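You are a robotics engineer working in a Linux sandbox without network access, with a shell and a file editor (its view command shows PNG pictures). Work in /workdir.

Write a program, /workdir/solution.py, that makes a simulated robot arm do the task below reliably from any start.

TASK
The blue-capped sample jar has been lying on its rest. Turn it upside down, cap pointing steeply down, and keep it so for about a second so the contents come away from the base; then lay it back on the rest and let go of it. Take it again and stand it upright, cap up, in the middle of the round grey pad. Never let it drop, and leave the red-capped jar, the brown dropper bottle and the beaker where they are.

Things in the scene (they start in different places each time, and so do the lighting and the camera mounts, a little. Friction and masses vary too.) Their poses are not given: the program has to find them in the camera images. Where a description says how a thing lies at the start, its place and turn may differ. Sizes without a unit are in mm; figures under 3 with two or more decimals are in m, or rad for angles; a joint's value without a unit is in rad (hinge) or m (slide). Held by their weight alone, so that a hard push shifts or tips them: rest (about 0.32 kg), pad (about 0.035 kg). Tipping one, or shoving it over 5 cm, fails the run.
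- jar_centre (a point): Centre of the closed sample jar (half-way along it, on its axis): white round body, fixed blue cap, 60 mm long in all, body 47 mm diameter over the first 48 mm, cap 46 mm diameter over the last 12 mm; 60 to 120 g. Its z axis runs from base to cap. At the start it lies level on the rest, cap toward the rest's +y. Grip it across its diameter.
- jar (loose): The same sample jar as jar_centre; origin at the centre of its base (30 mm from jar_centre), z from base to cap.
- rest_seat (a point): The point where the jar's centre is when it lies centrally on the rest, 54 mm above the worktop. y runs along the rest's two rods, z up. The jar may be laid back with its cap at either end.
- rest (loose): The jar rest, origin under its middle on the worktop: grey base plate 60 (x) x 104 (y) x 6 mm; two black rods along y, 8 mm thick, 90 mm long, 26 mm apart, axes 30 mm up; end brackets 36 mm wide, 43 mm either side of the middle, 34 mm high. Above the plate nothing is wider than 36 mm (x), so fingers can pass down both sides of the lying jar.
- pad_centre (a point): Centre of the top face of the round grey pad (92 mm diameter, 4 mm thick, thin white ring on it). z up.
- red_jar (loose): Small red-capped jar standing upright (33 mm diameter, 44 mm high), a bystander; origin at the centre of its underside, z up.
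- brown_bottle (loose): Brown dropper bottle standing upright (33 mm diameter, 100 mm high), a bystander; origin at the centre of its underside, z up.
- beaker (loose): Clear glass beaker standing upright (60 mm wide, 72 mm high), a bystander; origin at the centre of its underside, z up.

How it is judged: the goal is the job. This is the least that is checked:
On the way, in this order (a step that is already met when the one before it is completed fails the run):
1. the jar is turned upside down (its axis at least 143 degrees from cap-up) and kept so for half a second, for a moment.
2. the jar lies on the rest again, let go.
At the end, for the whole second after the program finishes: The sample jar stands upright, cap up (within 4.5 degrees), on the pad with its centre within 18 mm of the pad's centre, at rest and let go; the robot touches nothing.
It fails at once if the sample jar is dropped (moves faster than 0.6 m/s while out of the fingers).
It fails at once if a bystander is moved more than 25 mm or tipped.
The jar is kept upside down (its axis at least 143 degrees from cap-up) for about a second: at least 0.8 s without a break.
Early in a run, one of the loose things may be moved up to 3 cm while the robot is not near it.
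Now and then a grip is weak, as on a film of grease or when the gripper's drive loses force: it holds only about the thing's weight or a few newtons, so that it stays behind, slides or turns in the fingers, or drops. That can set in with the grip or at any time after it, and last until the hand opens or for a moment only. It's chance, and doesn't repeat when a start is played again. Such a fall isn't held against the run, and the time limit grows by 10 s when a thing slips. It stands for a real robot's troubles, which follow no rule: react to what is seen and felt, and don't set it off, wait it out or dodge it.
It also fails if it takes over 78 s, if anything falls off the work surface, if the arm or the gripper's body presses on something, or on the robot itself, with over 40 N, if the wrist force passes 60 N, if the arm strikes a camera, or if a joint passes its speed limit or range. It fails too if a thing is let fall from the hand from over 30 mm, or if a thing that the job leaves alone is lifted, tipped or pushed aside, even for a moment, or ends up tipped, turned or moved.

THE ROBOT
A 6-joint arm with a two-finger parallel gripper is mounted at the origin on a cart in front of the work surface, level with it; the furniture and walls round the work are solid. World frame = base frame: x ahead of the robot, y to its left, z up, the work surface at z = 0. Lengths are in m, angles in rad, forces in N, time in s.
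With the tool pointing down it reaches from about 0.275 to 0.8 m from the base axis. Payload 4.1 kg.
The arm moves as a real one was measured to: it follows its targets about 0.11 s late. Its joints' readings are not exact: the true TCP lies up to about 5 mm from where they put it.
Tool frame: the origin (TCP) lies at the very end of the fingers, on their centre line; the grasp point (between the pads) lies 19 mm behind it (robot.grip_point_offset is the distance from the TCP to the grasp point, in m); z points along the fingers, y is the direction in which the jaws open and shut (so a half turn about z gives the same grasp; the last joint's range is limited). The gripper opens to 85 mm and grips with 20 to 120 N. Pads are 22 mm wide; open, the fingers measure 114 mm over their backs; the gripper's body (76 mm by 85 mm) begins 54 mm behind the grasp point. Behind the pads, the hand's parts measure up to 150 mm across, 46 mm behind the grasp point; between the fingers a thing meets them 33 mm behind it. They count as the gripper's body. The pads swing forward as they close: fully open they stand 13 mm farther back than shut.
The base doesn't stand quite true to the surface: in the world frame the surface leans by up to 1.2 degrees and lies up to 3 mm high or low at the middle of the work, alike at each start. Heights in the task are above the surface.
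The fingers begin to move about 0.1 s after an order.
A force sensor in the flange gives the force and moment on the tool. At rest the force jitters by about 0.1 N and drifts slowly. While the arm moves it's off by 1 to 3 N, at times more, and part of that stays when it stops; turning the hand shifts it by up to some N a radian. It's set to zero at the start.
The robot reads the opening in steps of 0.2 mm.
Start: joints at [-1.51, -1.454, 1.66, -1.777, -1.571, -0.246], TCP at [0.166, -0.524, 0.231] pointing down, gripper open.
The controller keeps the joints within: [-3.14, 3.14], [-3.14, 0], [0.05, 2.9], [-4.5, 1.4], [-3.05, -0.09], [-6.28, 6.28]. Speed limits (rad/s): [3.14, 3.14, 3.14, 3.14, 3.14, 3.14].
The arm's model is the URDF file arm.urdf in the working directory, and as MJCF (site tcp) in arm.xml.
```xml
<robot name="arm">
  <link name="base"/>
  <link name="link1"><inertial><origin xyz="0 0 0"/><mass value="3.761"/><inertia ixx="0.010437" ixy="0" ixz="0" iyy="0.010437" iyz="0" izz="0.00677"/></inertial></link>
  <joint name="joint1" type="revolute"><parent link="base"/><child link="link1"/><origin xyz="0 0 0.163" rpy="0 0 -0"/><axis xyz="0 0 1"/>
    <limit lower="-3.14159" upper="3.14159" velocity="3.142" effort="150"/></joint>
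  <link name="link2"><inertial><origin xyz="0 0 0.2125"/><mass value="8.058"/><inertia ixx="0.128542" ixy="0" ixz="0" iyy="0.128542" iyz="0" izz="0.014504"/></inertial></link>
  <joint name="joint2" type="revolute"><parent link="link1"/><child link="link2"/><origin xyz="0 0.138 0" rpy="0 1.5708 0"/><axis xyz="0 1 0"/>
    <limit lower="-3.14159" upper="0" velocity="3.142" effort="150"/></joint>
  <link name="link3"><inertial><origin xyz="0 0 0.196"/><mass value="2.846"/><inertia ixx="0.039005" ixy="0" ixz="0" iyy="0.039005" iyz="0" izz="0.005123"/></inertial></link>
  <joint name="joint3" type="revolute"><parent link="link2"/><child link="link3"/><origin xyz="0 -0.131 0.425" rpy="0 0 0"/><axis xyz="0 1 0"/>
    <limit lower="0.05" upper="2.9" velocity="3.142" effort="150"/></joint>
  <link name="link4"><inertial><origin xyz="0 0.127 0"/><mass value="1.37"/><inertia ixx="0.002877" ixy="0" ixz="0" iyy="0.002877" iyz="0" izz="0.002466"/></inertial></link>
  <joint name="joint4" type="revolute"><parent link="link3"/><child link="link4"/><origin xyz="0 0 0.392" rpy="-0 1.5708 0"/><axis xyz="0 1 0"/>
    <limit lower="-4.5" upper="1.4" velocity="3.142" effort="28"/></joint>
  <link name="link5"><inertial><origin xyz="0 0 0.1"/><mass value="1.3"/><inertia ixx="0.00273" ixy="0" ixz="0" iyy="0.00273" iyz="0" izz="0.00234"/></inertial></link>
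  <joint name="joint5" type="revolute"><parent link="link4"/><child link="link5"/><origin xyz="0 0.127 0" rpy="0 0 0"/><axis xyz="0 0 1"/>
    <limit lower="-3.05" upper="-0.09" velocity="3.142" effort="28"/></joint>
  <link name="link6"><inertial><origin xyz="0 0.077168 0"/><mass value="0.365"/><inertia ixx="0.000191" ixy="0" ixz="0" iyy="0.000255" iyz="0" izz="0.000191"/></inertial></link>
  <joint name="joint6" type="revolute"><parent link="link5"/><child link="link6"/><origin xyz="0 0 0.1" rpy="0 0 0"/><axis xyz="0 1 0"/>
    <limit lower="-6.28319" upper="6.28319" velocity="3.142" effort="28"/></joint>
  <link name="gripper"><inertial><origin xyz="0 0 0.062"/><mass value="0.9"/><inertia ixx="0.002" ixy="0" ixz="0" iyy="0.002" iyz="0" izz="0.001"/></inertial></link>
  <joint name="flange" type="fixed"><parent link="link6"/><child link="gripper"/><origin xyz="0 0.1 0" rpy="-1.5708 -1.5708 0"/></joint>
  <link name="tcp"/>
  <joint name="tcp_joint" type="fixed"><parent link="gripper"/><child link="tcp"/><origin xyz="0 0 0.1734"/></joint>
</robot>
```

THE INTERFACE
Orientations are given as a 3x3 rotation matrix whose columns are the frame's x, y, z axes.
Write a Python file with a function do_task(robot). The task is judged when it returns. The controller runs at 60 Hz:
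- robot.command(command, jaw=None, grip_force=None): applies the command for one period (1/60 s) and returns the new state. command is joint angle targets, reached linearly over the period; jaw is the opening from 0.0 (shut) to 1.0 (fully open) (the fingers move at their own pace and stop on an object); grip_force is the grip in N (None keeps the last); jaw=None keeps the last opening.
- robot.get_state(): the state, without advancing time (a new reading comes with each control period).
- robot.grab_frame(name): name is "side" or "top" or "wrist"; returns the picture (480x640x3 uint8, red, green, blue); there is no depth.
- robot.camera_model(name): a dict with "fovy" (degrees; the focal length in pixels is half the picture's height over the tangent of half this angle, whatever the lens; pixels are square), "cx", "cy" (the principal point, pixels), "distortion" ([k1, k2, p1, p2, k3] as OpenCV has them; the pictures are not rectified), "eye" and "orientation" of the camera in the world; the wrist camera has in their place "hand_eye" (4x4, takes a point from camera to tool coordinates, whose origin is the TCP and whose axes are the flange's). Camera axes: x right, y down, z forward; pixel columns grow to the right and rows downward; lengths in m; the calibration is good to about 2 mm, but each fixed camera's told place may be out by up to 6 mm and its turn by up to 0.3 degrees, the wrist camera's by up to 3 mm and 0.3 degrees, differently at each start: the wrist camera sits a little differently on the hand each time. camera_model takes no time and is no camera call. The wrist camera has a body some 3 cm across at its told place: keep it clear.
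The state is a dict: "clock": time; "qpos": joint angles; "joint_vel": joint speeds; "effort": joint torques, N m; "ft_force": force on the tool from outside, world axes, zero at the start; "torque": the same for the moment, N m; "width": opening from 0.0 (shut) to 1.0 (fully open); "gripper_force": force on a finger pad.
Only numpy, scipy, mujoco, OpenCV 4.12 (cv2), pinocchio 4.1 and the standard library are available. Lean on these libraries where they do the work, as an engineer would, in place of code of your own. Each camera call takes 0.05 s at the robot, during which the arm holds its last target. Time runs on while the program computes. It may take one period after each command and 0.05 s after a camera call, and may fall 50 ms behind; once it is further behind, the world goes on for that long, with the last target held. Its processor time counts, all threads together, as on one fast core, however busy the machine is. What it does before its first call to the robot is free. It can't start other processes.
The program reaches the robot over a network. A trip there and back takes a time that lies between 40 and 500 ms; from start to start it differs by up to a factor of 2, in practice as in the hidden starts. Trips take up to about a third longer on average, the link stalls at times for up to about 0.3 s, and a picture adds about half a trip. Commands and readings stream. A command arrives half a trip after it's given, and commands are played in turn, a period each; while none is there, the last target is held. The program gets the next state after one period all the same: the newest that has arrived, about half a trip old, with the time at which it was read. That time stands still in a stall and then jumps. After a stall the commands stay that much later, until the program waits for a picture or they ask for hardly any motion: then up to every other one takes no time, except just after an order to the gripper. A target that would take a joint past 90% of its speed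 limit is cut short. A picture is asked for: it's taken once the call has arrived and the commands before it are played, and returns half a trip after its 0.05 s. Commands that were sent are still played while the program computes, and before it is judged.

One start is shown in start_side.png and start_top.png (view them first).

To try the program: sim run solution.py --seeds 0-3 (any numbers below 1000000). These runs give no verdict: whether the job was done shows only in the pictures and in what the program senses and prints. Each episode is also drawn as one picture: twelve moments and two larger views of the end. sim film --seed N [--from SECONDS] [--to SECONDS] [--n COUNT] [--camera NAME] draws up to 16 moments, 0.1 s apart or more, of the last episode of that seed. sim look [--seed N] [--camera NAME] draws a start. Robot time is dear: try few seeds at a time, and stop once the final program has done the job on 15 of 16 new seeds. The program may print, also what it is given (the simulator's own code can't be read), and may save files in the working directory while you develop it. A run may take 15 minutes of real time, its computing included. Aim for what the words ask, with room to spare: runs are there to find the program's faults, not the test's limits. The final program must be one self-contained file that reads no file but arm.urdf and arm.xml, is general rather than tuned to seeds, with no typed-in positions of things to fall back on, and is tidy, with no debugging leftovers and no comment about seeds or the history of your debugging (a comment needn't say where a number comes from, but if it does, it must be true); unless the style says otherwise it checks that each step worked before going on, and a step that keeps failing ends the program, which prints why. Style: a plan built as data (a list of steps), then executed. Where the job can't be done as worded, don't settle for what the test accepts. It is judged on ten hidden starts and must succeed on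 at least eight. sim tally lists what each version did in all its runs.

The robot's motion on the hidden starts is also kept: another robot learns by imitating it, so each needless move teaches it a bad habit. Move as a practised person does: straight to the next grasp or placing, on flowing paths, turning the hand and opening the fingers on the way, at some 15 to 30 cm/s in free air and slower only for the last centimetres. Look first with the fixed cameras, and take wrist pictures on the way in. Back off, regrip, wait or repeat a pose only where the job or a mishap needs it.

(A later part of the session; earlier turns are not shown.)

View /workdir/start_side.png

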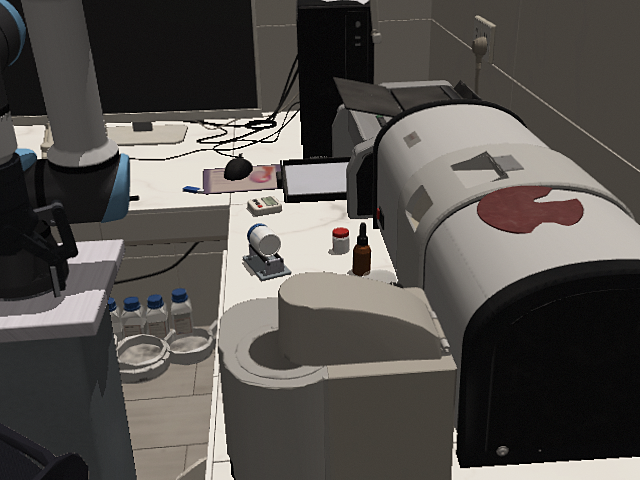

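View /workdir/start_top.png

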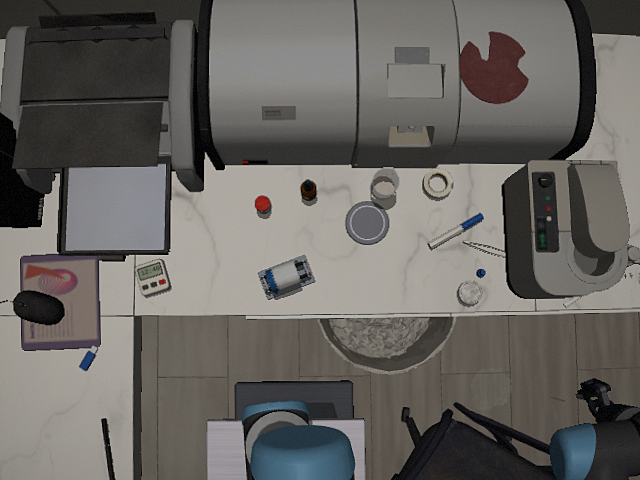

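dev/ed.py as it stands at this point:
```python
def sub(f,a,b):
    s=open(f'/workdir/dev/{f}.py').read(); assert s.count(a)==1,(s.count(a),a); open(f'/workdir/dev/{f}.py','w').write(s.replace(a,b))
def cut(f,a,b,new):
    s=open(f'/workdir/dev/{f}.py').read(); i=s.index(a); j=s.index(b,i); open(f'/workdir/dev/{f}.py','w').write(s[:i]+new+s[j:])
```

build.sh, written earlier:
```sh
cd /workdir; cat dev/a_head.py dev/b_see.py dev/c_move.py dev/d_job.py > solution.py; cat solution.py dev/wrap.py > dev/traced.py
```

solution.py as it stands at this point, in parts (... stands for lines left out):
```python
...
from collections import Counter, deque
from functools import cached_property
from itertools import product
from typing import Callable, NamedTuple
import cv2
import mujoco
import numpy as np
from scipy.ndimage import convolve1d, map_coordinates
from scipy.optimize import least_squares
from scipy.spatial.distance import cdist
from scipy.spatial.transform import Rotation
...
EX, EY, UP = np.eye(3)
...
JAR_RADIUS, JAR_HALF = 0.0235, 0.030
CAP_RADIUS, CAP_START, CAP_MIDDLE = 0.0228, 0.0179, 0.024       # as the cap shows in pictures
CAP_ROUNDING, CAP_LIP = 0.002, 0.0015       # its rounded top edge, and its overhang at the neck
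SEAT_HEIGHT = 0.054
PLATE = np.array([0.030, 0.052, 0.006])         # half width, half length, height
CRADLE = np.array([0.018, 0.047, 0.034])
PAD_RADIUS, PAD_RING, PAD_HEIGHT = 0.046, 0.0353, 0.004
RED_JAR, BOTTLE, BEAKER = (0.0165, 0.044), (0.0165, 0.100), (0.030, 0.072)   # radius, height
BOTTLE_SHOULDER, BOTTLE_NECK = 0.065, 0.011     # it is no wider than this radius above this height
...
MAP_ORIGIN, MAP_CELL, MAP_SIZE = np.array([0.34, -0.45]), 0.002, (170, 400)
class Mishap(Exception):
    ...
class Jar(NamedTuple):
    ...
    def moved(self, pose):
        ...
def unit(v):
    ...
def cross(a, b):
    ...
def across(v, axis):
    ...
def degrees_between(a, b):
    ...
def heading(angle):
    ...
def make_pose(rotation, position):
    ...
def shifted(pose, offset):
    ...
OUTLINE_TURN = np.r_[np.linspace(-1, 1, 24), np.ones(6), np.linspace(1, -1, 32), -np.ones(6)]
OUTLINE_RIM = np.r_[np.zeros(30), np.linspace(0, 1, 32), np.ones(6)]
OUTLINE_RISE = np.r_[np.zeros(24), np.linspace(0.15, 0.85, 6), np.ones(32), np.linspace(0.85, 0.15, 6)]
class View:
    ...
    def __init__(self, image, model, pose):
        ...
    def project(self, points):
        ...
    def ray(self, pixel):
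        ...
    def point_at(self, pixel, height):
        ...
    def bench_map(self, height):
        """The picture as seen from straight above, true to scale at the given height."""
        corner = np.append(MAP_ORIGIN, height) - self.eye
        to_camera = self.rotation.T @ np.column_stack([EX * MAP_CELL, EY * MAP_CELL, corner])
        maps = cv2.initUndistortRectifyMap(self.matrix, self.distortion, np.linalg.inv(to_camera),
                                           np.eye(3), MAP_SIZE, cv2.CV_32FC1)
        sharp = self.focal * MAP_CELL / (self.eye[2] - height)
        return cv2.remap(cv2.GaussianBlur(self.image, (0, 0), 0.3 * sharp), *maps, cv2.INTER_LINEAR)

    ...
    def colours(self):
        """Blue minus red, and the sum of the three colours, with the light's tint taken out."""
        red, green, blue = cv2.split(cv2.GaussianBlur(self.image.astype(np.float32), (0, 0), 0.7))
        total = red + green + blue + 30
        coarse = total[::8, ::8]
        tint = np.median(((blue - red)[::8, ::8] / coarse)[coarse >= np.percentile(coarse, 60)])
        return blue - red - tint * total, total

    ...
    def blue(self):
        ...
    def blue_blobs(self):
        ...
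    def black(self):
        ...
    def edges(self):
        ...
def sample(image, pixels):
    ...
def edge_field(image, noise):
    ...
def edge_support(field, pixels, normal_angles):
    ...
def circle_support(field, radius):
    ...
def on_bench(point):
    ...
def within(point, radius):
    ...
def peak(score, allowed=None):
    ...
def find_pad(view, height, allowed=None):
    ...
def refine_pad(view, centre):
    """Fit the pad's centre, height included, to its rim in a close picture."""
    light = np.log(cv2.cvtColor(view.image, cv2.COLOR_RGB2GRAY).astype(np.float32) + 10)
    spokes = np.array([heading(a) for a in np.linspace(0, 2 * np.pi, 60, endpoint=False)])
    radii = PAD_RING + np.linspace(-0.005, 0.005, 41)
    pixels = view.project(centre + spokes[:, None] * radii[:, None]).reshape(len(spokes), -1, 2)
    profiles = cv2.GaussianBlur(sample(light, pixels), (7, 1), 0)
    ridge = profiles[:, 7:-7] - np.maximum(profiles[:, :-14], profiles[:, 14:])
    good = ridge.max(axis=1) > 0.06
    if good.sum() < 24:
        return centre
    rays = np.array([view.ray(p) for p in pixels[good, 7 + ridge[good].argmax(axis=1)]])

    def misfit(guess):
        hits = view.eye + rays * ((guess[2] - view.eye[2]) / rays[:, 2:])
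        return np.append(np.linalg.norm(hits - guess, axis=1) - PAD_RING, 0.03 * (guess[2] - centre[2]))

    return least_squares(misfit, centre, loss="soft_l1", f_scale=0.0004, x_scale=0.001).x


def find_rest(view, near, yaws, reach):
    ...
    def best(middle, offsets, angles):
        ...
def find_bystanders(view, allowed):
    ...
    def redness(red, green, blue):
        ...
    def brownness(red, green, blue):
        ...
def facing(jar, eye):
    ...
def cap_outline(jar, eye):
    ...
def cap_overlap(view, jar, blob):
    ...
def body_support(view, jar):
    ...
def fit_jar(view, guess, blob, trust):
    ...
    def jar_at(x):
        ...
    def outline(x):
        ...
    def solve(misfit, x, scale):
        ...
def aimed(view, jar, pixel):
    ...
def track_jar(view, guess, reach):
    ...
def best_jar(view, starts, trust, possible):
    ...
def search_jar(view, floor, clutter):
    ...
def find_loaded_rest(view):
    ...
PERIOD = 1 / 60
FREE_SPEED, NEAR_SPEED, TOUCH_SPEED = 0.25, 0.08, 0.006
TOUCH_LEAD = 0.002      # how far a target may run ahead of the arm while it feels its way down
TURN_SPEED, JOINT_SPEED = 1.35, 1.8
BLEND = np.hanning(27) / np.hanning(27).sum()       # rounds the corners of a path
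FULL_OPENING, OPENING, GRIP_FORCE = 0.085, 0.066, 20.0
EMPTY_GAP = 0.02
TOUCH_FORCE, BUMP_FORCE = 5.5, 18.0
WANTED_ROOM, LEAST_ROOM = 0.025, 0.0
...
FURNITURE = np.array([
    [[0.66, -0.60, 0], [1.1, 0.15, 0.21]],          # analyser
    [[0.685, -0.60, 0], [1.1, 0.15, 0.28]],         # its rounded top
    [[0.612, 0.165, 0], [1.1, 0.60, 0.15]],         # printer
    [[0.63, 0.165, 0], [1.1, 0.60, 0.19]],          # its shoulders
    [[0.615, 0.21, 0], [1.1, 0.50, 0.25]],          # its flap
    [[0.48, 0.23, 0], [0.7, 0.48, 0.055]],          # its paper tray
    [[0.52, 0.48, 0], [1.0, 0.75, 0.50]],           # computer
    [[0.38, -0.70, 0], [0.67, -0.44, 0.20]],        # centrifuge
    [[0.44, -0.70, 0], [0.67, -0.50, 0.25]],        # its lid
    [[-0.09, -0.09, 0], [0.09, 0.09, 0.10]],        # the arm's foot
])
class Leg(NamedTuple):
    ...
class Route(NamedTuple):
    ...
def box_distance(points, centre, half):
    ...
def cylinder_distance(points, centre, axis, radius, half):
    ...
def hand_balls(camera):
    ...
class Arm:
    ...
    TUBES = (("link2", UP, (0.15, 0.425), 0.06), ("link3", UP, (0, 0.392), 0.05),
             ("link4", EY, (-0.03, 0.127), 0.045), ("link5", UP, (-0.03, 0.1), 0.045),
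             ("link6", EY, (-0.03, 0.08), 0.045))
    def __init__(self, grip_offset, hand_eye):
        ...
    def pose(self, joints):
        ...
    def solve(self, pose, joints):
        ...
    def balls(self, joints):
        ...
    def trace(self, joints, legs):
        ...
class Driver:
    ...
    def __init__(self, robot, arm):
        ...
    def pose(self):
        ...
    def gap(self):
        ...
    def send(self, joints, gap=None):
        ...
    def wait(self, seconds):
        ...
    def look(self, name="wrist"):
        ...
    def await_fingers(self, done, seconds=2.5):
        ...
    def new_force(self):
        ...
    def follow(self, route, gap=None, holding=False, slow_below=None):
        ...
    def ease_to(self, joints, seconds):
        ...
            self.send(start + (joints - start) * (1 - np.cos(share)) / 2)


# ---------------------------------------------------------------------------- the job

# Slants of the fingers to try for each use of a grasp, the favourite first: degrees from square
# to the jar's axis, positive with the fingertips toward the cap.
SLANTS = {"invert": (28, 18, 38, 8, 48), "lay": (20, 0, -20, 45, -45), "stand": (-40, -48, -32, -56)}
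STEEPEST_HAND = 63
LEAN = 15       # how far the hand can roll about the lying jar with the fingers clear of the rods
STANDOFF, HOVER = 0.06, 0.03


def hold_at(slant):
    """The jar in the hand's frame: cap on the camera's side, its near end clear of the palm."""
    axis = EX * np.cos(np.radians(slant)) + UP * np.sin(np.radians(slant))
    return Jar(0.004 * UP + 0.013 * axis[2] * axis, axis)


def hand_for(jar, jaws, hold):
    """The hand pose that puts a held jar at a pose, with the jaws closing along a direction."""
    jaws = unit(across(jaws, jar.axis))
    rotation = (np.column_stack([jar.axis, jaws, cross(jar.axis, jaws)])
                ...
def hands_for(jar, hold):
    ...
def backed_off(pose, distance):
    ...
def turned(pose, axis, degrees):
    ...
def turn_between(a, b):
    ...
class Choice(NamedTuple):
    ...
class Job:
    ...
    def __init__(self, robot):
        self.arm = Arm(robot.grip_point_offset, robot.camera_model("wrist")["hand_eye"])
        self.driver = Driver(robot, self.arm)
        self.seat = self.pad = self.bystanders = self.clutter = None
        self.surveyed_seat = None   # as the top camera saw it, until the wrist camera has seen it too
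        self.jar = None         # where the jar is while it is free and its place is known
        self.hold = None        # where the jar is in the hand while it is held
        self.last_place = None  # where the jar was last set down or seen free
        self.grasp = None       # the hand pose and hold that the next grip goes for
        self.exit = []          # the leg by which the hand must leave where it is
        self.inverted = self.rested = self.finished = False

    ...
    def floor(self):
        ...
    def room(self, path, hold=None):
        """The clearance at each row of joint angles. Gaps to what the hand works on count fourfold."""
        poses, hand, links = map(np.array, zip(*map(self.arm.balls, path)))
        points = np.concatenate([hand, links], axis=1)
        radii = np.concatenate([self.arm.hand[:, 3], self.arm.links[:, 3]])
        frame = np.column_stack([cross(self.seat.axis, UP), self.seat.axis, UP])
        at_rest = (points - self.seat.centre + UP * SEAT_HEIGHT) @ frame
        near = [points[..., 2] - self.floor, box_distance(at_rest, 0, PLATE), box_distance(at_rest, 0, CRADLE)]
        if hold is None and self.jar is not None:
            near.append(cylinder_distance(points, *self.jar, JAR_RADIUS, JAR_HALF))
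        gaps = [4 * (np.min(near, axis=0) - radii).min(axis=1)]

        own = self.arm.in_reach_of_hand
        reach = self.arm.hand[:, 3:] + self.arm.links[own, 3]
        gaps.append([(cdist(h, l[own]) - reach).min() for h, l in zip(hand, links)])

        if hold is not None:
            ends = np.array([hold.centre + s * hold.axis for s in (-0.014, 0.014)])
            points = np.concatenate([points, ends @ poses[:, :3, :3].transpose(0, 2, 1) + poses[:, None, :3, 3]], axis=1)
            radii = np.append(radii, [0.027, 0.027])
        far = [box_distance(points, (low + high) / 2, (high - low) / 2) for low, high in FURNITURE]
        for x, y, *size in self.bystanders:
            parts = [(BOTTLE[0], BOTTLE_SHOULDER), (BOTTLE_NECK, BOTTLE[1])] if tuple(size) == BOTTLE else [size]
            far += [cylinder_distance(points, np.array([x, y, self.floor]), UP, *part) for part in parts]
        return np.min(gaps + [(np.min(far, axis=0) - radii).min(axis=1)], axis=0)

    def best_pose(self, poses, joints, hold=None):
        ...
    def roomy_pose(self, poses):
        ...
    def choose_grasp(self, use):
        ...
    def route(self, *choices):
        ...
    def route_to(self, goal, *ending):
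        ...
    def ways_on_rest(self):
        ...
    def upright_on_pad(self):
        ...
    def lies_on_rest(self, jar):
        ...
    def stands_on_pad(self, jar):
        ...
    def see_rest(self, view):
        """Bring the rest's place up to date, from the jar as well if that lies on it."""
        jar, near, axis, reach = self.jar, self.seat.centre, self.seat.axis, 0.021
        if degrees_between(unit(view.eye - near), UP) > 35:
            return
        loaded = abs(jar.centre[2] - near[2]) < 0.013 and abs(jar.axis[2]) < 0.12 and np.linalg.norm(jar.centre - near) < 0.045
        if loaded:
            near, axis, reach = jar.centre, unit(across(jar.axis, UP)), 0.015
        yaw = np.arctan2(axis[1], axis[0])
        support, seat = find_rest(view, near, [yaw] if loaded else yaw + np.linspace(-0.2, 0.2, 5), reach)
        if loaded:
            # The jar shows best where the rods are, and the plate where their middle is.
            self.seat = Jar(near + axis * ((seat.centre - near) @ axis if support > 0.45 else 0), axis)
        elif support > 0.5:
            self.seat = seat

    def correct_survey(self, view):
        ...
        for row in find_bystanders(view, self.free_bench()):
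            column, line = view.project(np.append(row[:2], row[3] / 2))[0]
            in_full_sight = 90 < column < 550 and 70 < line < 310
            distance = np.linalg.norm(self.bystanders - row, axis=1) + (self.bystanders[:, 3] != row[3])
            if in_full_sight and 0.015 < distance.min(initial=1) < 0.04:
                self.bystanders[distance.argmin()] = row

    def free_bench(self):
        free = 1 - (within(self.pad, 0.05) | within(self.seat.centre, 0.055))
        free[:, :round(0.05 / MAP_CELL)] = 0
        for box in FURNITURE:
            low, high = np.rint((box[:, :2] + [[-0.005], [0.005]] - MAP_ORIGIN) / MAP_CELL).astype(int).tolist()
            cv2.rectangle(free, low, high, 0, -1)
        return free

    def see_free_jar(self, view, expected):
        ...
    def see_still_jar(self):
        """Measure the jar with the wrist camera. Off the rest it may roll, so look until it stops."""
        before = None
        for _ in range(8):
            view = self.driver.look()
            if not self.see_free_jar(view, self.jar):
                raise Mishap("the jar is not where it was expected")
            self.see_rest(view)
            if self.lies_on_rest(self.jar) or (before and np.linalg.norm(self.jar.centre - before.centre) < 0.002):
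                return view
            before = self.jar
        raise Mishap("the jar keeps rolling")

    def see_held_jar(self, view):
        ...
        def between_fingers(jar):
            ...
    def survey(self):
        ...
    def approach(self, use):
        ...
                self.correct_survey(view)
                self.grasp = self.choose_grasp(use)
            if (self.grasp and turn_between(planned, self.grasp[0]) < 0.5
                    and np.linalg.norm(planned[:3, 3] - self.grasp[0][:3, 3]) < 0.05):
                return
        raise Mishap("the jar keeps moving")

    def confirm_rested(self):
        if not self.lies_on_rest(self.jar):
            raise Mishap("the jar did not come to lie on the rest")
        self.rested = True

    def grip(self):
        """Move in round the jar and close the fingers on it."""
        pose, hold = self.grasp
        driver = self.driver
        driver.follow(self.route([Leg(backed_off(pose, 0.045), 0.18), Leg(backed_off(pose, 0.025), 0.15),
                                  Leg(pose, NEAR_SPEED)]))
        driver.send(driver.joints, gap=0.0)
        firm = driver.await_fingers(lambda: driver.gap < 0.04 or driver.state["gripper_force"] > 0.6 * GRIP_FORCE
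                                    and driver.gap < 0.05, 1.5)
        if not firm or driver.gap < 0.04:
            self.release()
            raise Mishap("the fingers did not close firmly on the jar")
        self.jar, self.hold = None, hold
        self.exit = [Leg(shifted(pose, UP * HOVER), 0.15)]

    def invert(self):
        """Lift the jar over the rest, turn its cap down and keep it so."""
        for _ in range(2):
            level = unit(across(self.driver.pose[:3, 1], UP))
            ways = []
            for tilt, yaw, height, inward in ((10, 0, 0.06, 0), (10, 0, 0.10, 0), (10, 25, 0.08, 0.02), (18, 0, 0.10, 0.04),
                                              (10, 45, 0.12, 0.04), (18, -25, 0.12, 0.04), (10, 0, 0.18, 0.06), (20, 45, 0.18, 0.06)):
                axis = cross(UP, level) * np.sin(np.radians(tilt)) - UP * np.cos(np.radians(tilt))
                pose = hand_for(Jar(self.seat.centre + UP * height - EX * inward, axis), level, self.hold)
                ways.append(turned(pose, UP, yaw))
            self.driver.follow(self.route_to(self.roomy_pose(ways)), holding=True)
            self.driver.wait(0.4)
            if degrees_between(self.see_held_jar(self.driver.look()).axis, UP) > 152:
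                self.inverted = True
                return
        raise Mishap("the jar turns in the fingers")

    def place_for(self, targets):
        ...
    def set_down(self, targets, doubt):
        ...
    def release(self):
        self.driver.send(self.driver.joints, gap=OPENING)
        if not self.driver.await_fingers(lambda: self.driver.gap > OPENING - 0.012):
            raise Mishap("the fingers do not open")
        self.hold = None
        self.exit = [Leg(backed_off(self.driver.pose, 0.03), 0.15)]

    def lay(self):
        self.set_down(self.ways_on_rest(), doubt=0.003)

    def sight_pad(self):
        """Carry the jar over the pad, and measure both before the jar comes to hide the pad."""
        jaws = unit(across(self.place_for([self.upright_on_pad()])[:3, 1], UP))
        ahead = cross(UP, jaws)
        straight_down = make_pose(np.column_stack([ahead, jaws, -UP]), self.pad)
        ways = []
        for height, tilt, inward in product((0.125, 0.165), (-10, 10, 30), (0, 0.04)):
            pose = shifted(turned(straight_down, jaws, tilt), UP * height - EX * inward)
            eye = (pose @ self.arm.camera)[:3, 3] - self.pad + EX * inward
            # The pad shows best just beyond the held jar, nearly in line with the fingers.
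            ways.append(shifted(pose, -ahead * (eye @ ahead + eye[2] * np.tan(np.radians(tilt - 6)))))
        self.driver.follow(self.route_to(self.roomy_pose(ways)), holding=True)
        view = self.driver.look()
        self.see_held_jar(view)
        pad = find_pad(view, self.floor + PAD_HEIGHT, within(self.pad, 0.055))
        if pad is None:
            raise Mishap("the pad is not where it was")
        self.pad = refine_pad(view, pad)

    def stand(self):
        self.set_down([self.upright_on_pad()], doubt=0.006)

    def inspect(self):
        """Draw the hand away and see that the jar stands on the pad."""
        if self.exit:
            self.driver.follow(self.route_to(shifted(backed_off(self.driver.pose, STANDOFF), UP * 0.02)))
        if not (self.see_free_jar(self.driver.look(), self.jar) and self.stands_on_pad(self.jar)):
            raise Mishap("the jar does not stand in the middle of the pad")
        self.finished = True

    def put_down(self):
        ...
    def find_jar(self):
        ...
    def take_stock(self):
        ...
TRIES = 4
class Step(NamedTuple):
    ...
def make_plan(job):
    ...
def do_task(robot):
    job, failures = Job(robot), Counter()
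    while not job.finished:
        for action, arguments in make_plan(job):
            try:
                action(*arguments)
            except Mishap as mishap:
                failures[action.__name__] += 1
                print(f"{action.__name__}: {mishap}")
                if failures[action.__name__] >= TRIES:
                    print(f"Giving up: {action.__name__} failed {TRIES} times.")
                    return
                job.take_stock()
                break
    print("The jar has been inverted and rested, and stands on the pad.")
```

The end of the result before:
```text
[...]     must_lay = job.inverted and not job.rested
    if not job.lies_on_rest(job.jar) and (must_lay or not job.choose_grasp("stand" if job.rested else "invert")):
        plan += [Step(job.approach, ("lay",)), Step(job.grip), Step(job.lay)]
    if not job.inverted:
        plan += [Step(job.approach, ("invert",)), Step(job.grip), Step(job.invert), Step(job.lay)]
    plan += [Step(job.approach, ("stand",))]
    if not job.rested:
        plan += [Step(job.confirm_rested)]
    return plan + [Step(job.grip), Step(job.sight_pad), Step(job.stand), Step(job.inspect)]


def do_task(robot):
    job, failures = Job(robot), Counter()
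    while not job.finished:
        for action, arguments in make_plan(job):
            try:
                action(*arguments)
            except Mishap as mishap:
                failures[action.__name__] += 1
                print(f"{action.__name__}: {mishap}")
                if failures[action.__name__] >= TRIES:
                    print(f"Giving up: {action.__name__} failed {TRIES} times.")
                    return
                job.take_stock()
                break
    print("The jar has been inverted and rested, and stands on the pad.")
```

```bash
cd /workdir/dev; python - <<'E'
from ed import *
sub('d_job','(-40, -48, -32, -56)}','(-40, -48, -32, -28, -56)}')
sub('d_job','''STANDOFF, HOVER = 0.06, 0.03
''','''STANDOFF, HOVER = 0.06, 0.03

# Ways to hold the jar upside down, the favourite first: degrees short of straight down, degrees of
# swing about the vertical, height over the rest's seat, and distance from it toward the robot.
INVERSIONS = ((10, 0, 0.06, 0), (10, 0, 0.10, 0), (10, 25, 0.08, 0.02), (18, 0, 0.10, 0.04),
              (10, 45, 0.12, 0.04), (18, -25, 0.12, 0.04), (10, 0, 0.18, 0.06), (20, 45, 0.18, 0.06))
''')
cut('d_job','            for tilt, yaw, height, inward in ((10','                axis = cross(UP, level)','            for tilt, yaw, height, inward in INVERSIONS:\n')
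sub('d_job','''        loaded = abs(jar.centre[2] - near[2]) < 0.013 and abs(jar.axis[2]) < 0.12 and np.linalg.norm(jar.centre - near) < 0.045
''','''        loaded = (abs(jar.centre[2] - near[2]) < 0.013 and np.linalg.norm(jar.centre - near) < 0.045
                  and abs(jar.axis[2]) < 0.12 and abs(jar.axis @ axis) > np.cos(np.radians(18)))
''')
sub('d_job','''            points = np.concatenate([points, ends @ poses[:, :3, :3].transpose(0, 2, 1) + poses[:, None, :3, 3]], axis=1)
''','''            ends = ends @ poses[:, :3, :3].transpose(0, 2, 1) + poses[:, None, :3, 3]
            points = np.concatenate([points, ends], axis=1)
''')
sub('d_job','''        if not (self.see_free_jar(self.driver.look(), self.jar) and self.stands_on_pad(self.jar)):
''','''        view = self.driver.look()
        pad = find_pad(view, self.pad[2], within(self.pad, 0.04))
        if pad is not None:
            self.pad = pad
        if not (self.see_free_jar(view, self.jar) and self.stands_on_pad(self.jar)):
''')
sub('d_job','''    print("The jar has been inverted and rested, and stands on the pad.")''','''    off_centre = np.linalg.norm((job.jar.centre - job.pad)[:2])
    print(f"The jar has been inverted and rested, and stands {off_centre * 1000:.0f} mm from the pad's middle.")''')
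sub('d_job','''        firm = driver.await_fingers(lambda: driver.gap < 0.04 or driver.state["gripper_force"] > 0.6 * GRIP_FORCE
                                    and driver.gap < 0.05, 1.5)
        if not firm or driver.gap < 0.04:
''','''
        def firm():
            return 0.04 < driver.gap < 0.05 and driver.state["gripper_force"] > 0.5 * GRIP_FORCE

        driver.await_fingers(lambda: firm() or driver.gap < EMPTY_GAP, 1.5)
        if not firm():
''')
cut('d_job','        self.surveyed_seat = None   #','        self.inverted =','''        self.surveyed_seat = None   # as the top camera saw it, until the wrist camera has seen it too
        self.jar = None             # where the jar is while it is free and its place is known
        self.hold = None            # where the jar is in the hand while it is held
        self.last_place = None      # where the jar was last set down or seen free
        self.grasp = None           # the hand pose and hold of the latest or next grip
        self.exit = []              # the leg by which the hand must leave where it is
''')
sub('d_job','    def confirm_rested(self):\n','    def confirm_rested(self):\n        """The hand is off the jar and has just measured it: it must lie on the rest."""\n')
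sub('d_job','    def lay(self):\n','    def lay(self):\n        """Lay the jar in the middle of the rest."""\n')
sub('d_job','    def stand(self):\n','    def stand(self):\n        """Stand the jar in the middle of the pad."""\n')
sub('d_job','    def free_bench(self):\n','    def free_bench(self):\n        """Bench map mask of where a bystander can stand."""\n')
sub('b_see','        sharp = self.focal','        pixels_per_cell = self.focal')
sub('b_see','0.3 * sharp','0.3 * pixels_per_cell')
sub('b_see','its height included','its height included') if 0 else None
sub('b_see',"to its rim in a close picture","to its white ring in a close picture")
sub('b_see',"with the light's tint taken out","with the light's tint taken out")
E
sh build.sh; cd ..; awk 'length>120' solution.py; python -m pyflakes solution.py 2>/dev/null; for s in 77 69 68 11; do sim run dev/traced.py --seeds $s-$s > dev/o$s.txt; grep -E 'seed|peaks|contact|:|The jar|inspect' dev/o$s.txt | cut -c1-170; grep -o 'room [-0-9.]*' dev/o$s.txt | xargs; done
```

```text
seed 77: ran (20.96 s, 0.15 s of it while the program computed)
  peaks (forces smoothed over 0.04 s; joint_speed as a share of its limit): {'wrist_N': 21.58, 'joint_speed': 0.44}
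  printed:
       contact at 7.9 above end
       contact at 12.7 above end
    19.58 inspect () jar [594.3 119.2  37.6] [-0.001  0.011  1.   ] seat [497.3 -62.4  57.4] [-0.041  0.999  0.   ] pad [592.  118.    9.7]
    The jar has been inverted and rested, and stands 3 mm from the pad's middle.
    /workdir/dev/logs/1799219725457756757.pkl 19.58 inspect () jar [594.3 119.2  37.6] [-0.001  0.011  1.   ] seat [497.3 -62.4  57.4] [-0.041  0.999  0.   ] pad [592.  1
seed 77 drawn, picture: /workdir/pics/film_18_77.png
room 66.1 room 36.0 room 25.1 room 25.1 room 36.0 room 11.8 room 11.8 room 12.4 room 14.8
seed 69: ran (32.86 s, 0.58 s of it while the program computed)
  peaks (forces smoothed over 0.04 s; joint_speed as a share of its limit): {'wrist_N': 15.91, 'joint_speed': 0.52}
  printed:
       contact at 12.9 above end
    stand: the jar cannot be set down the way it is held
       contact at 6.4 above end
       contact at 4.5 above end
    31.52 inspect () jar [ 581.  -141.5   36.6] [-0.019 -0.045  0.999] seat [560.4  38.2  58.7] [-0.302  0.953  0.   ] pad [ 580.  -140.     4.6]
    The jar has been inverted and rested, and stands 2 mm from the pad's middle.
    /workdir/dev/logs/1799219874284416240.pkl 31.52 inspect () jar [ 581.  -141.5   36.6] [-0.019 -0.045  0.999] seat [560.4  38.2  58.7] [-0.302  0.953  0.   ] pad [ 580
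seed 69 drawn, picture: /workdir/pics/film_19_69.png
room 46.3 room 30.0 room 27.0 room 26.3 room 31.3 room 24.0 room 24.0 room 19.0 room 23.4 room 22.9 room 22.9 room 6.4 room 6.1
seed 68: ran (23.33 s, 0.05 s of it while the program computed)
  peaks (forces smoothed over 0.04 s; joint_speed as a share of its limit): {'wrist_N': 33.05, 'joint_speed': 0.5}
  printed:
       contact at 7.8 above end
       contact at 12.2 above end
    21.96 inspect () jar [ 406.5 -141.3   33.5] [ 0.019 -0.009  1.   ] seat [553.  119.4  60.2] [-0.234  0.972  0.   ] pad [ 408.  -142.     2.4]
    The jar has been inverted and rested, and stands 2 mm from the pad's middle.
    /workdir/dev/logs/1799219950433831058.pkl 21.96 inspect () jar [ 406.5 -141.3   33.5] [ 0.019 -0.009  1.   ] seat [553.  119.4  60.2] [-0.234  0.972  0.   ] pad [ 408
seed 68 drawn, picture: /workdir/pics/film_20_68.png
room 46.1 room 36.0 room 31.6 room 31.0 room 24.7 room 12.4 room 12.4 room 41.7 room 36.0
seed 11: ran (21.42 s, 0.2 s of it while the program computed)
  peaks (forces smoothed over 0.04 s; joint_speed as a share of its limit): {'wrist_N': 23.2, 'joint_speed': 0.46}
  printed:
       contact at 7.9 above end
       contact at 9.3 above end
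    20.07 inspect () jar [ 429.5 -199.7   29.4] [0.015 0.019 1.   ] seat [543.3 -41.2  55.3] [0.179 0.984 0.   ] pad [ 432.  -196.     1.2]
    The jar has been inverted and rested, and stands 4 mm from the pad's middle.
    /workdir/dev/logs/1799220021750862758.pkl 20.07 inspect () jar [ 429.5 -199.7   29.4] [0.015 0.019 1.   ] seat [543.3 -41.2  55.3] [0.179 0.984 0.   ] pad [ 432.  -19
seed 11 drawn, picture: /workdir/pics/film_21_11.png
room 58.7 room 21.1 room 21.1 room 19.5 room 19.4 room 5.0 room 5.0 room 56.6 room 36.0
```

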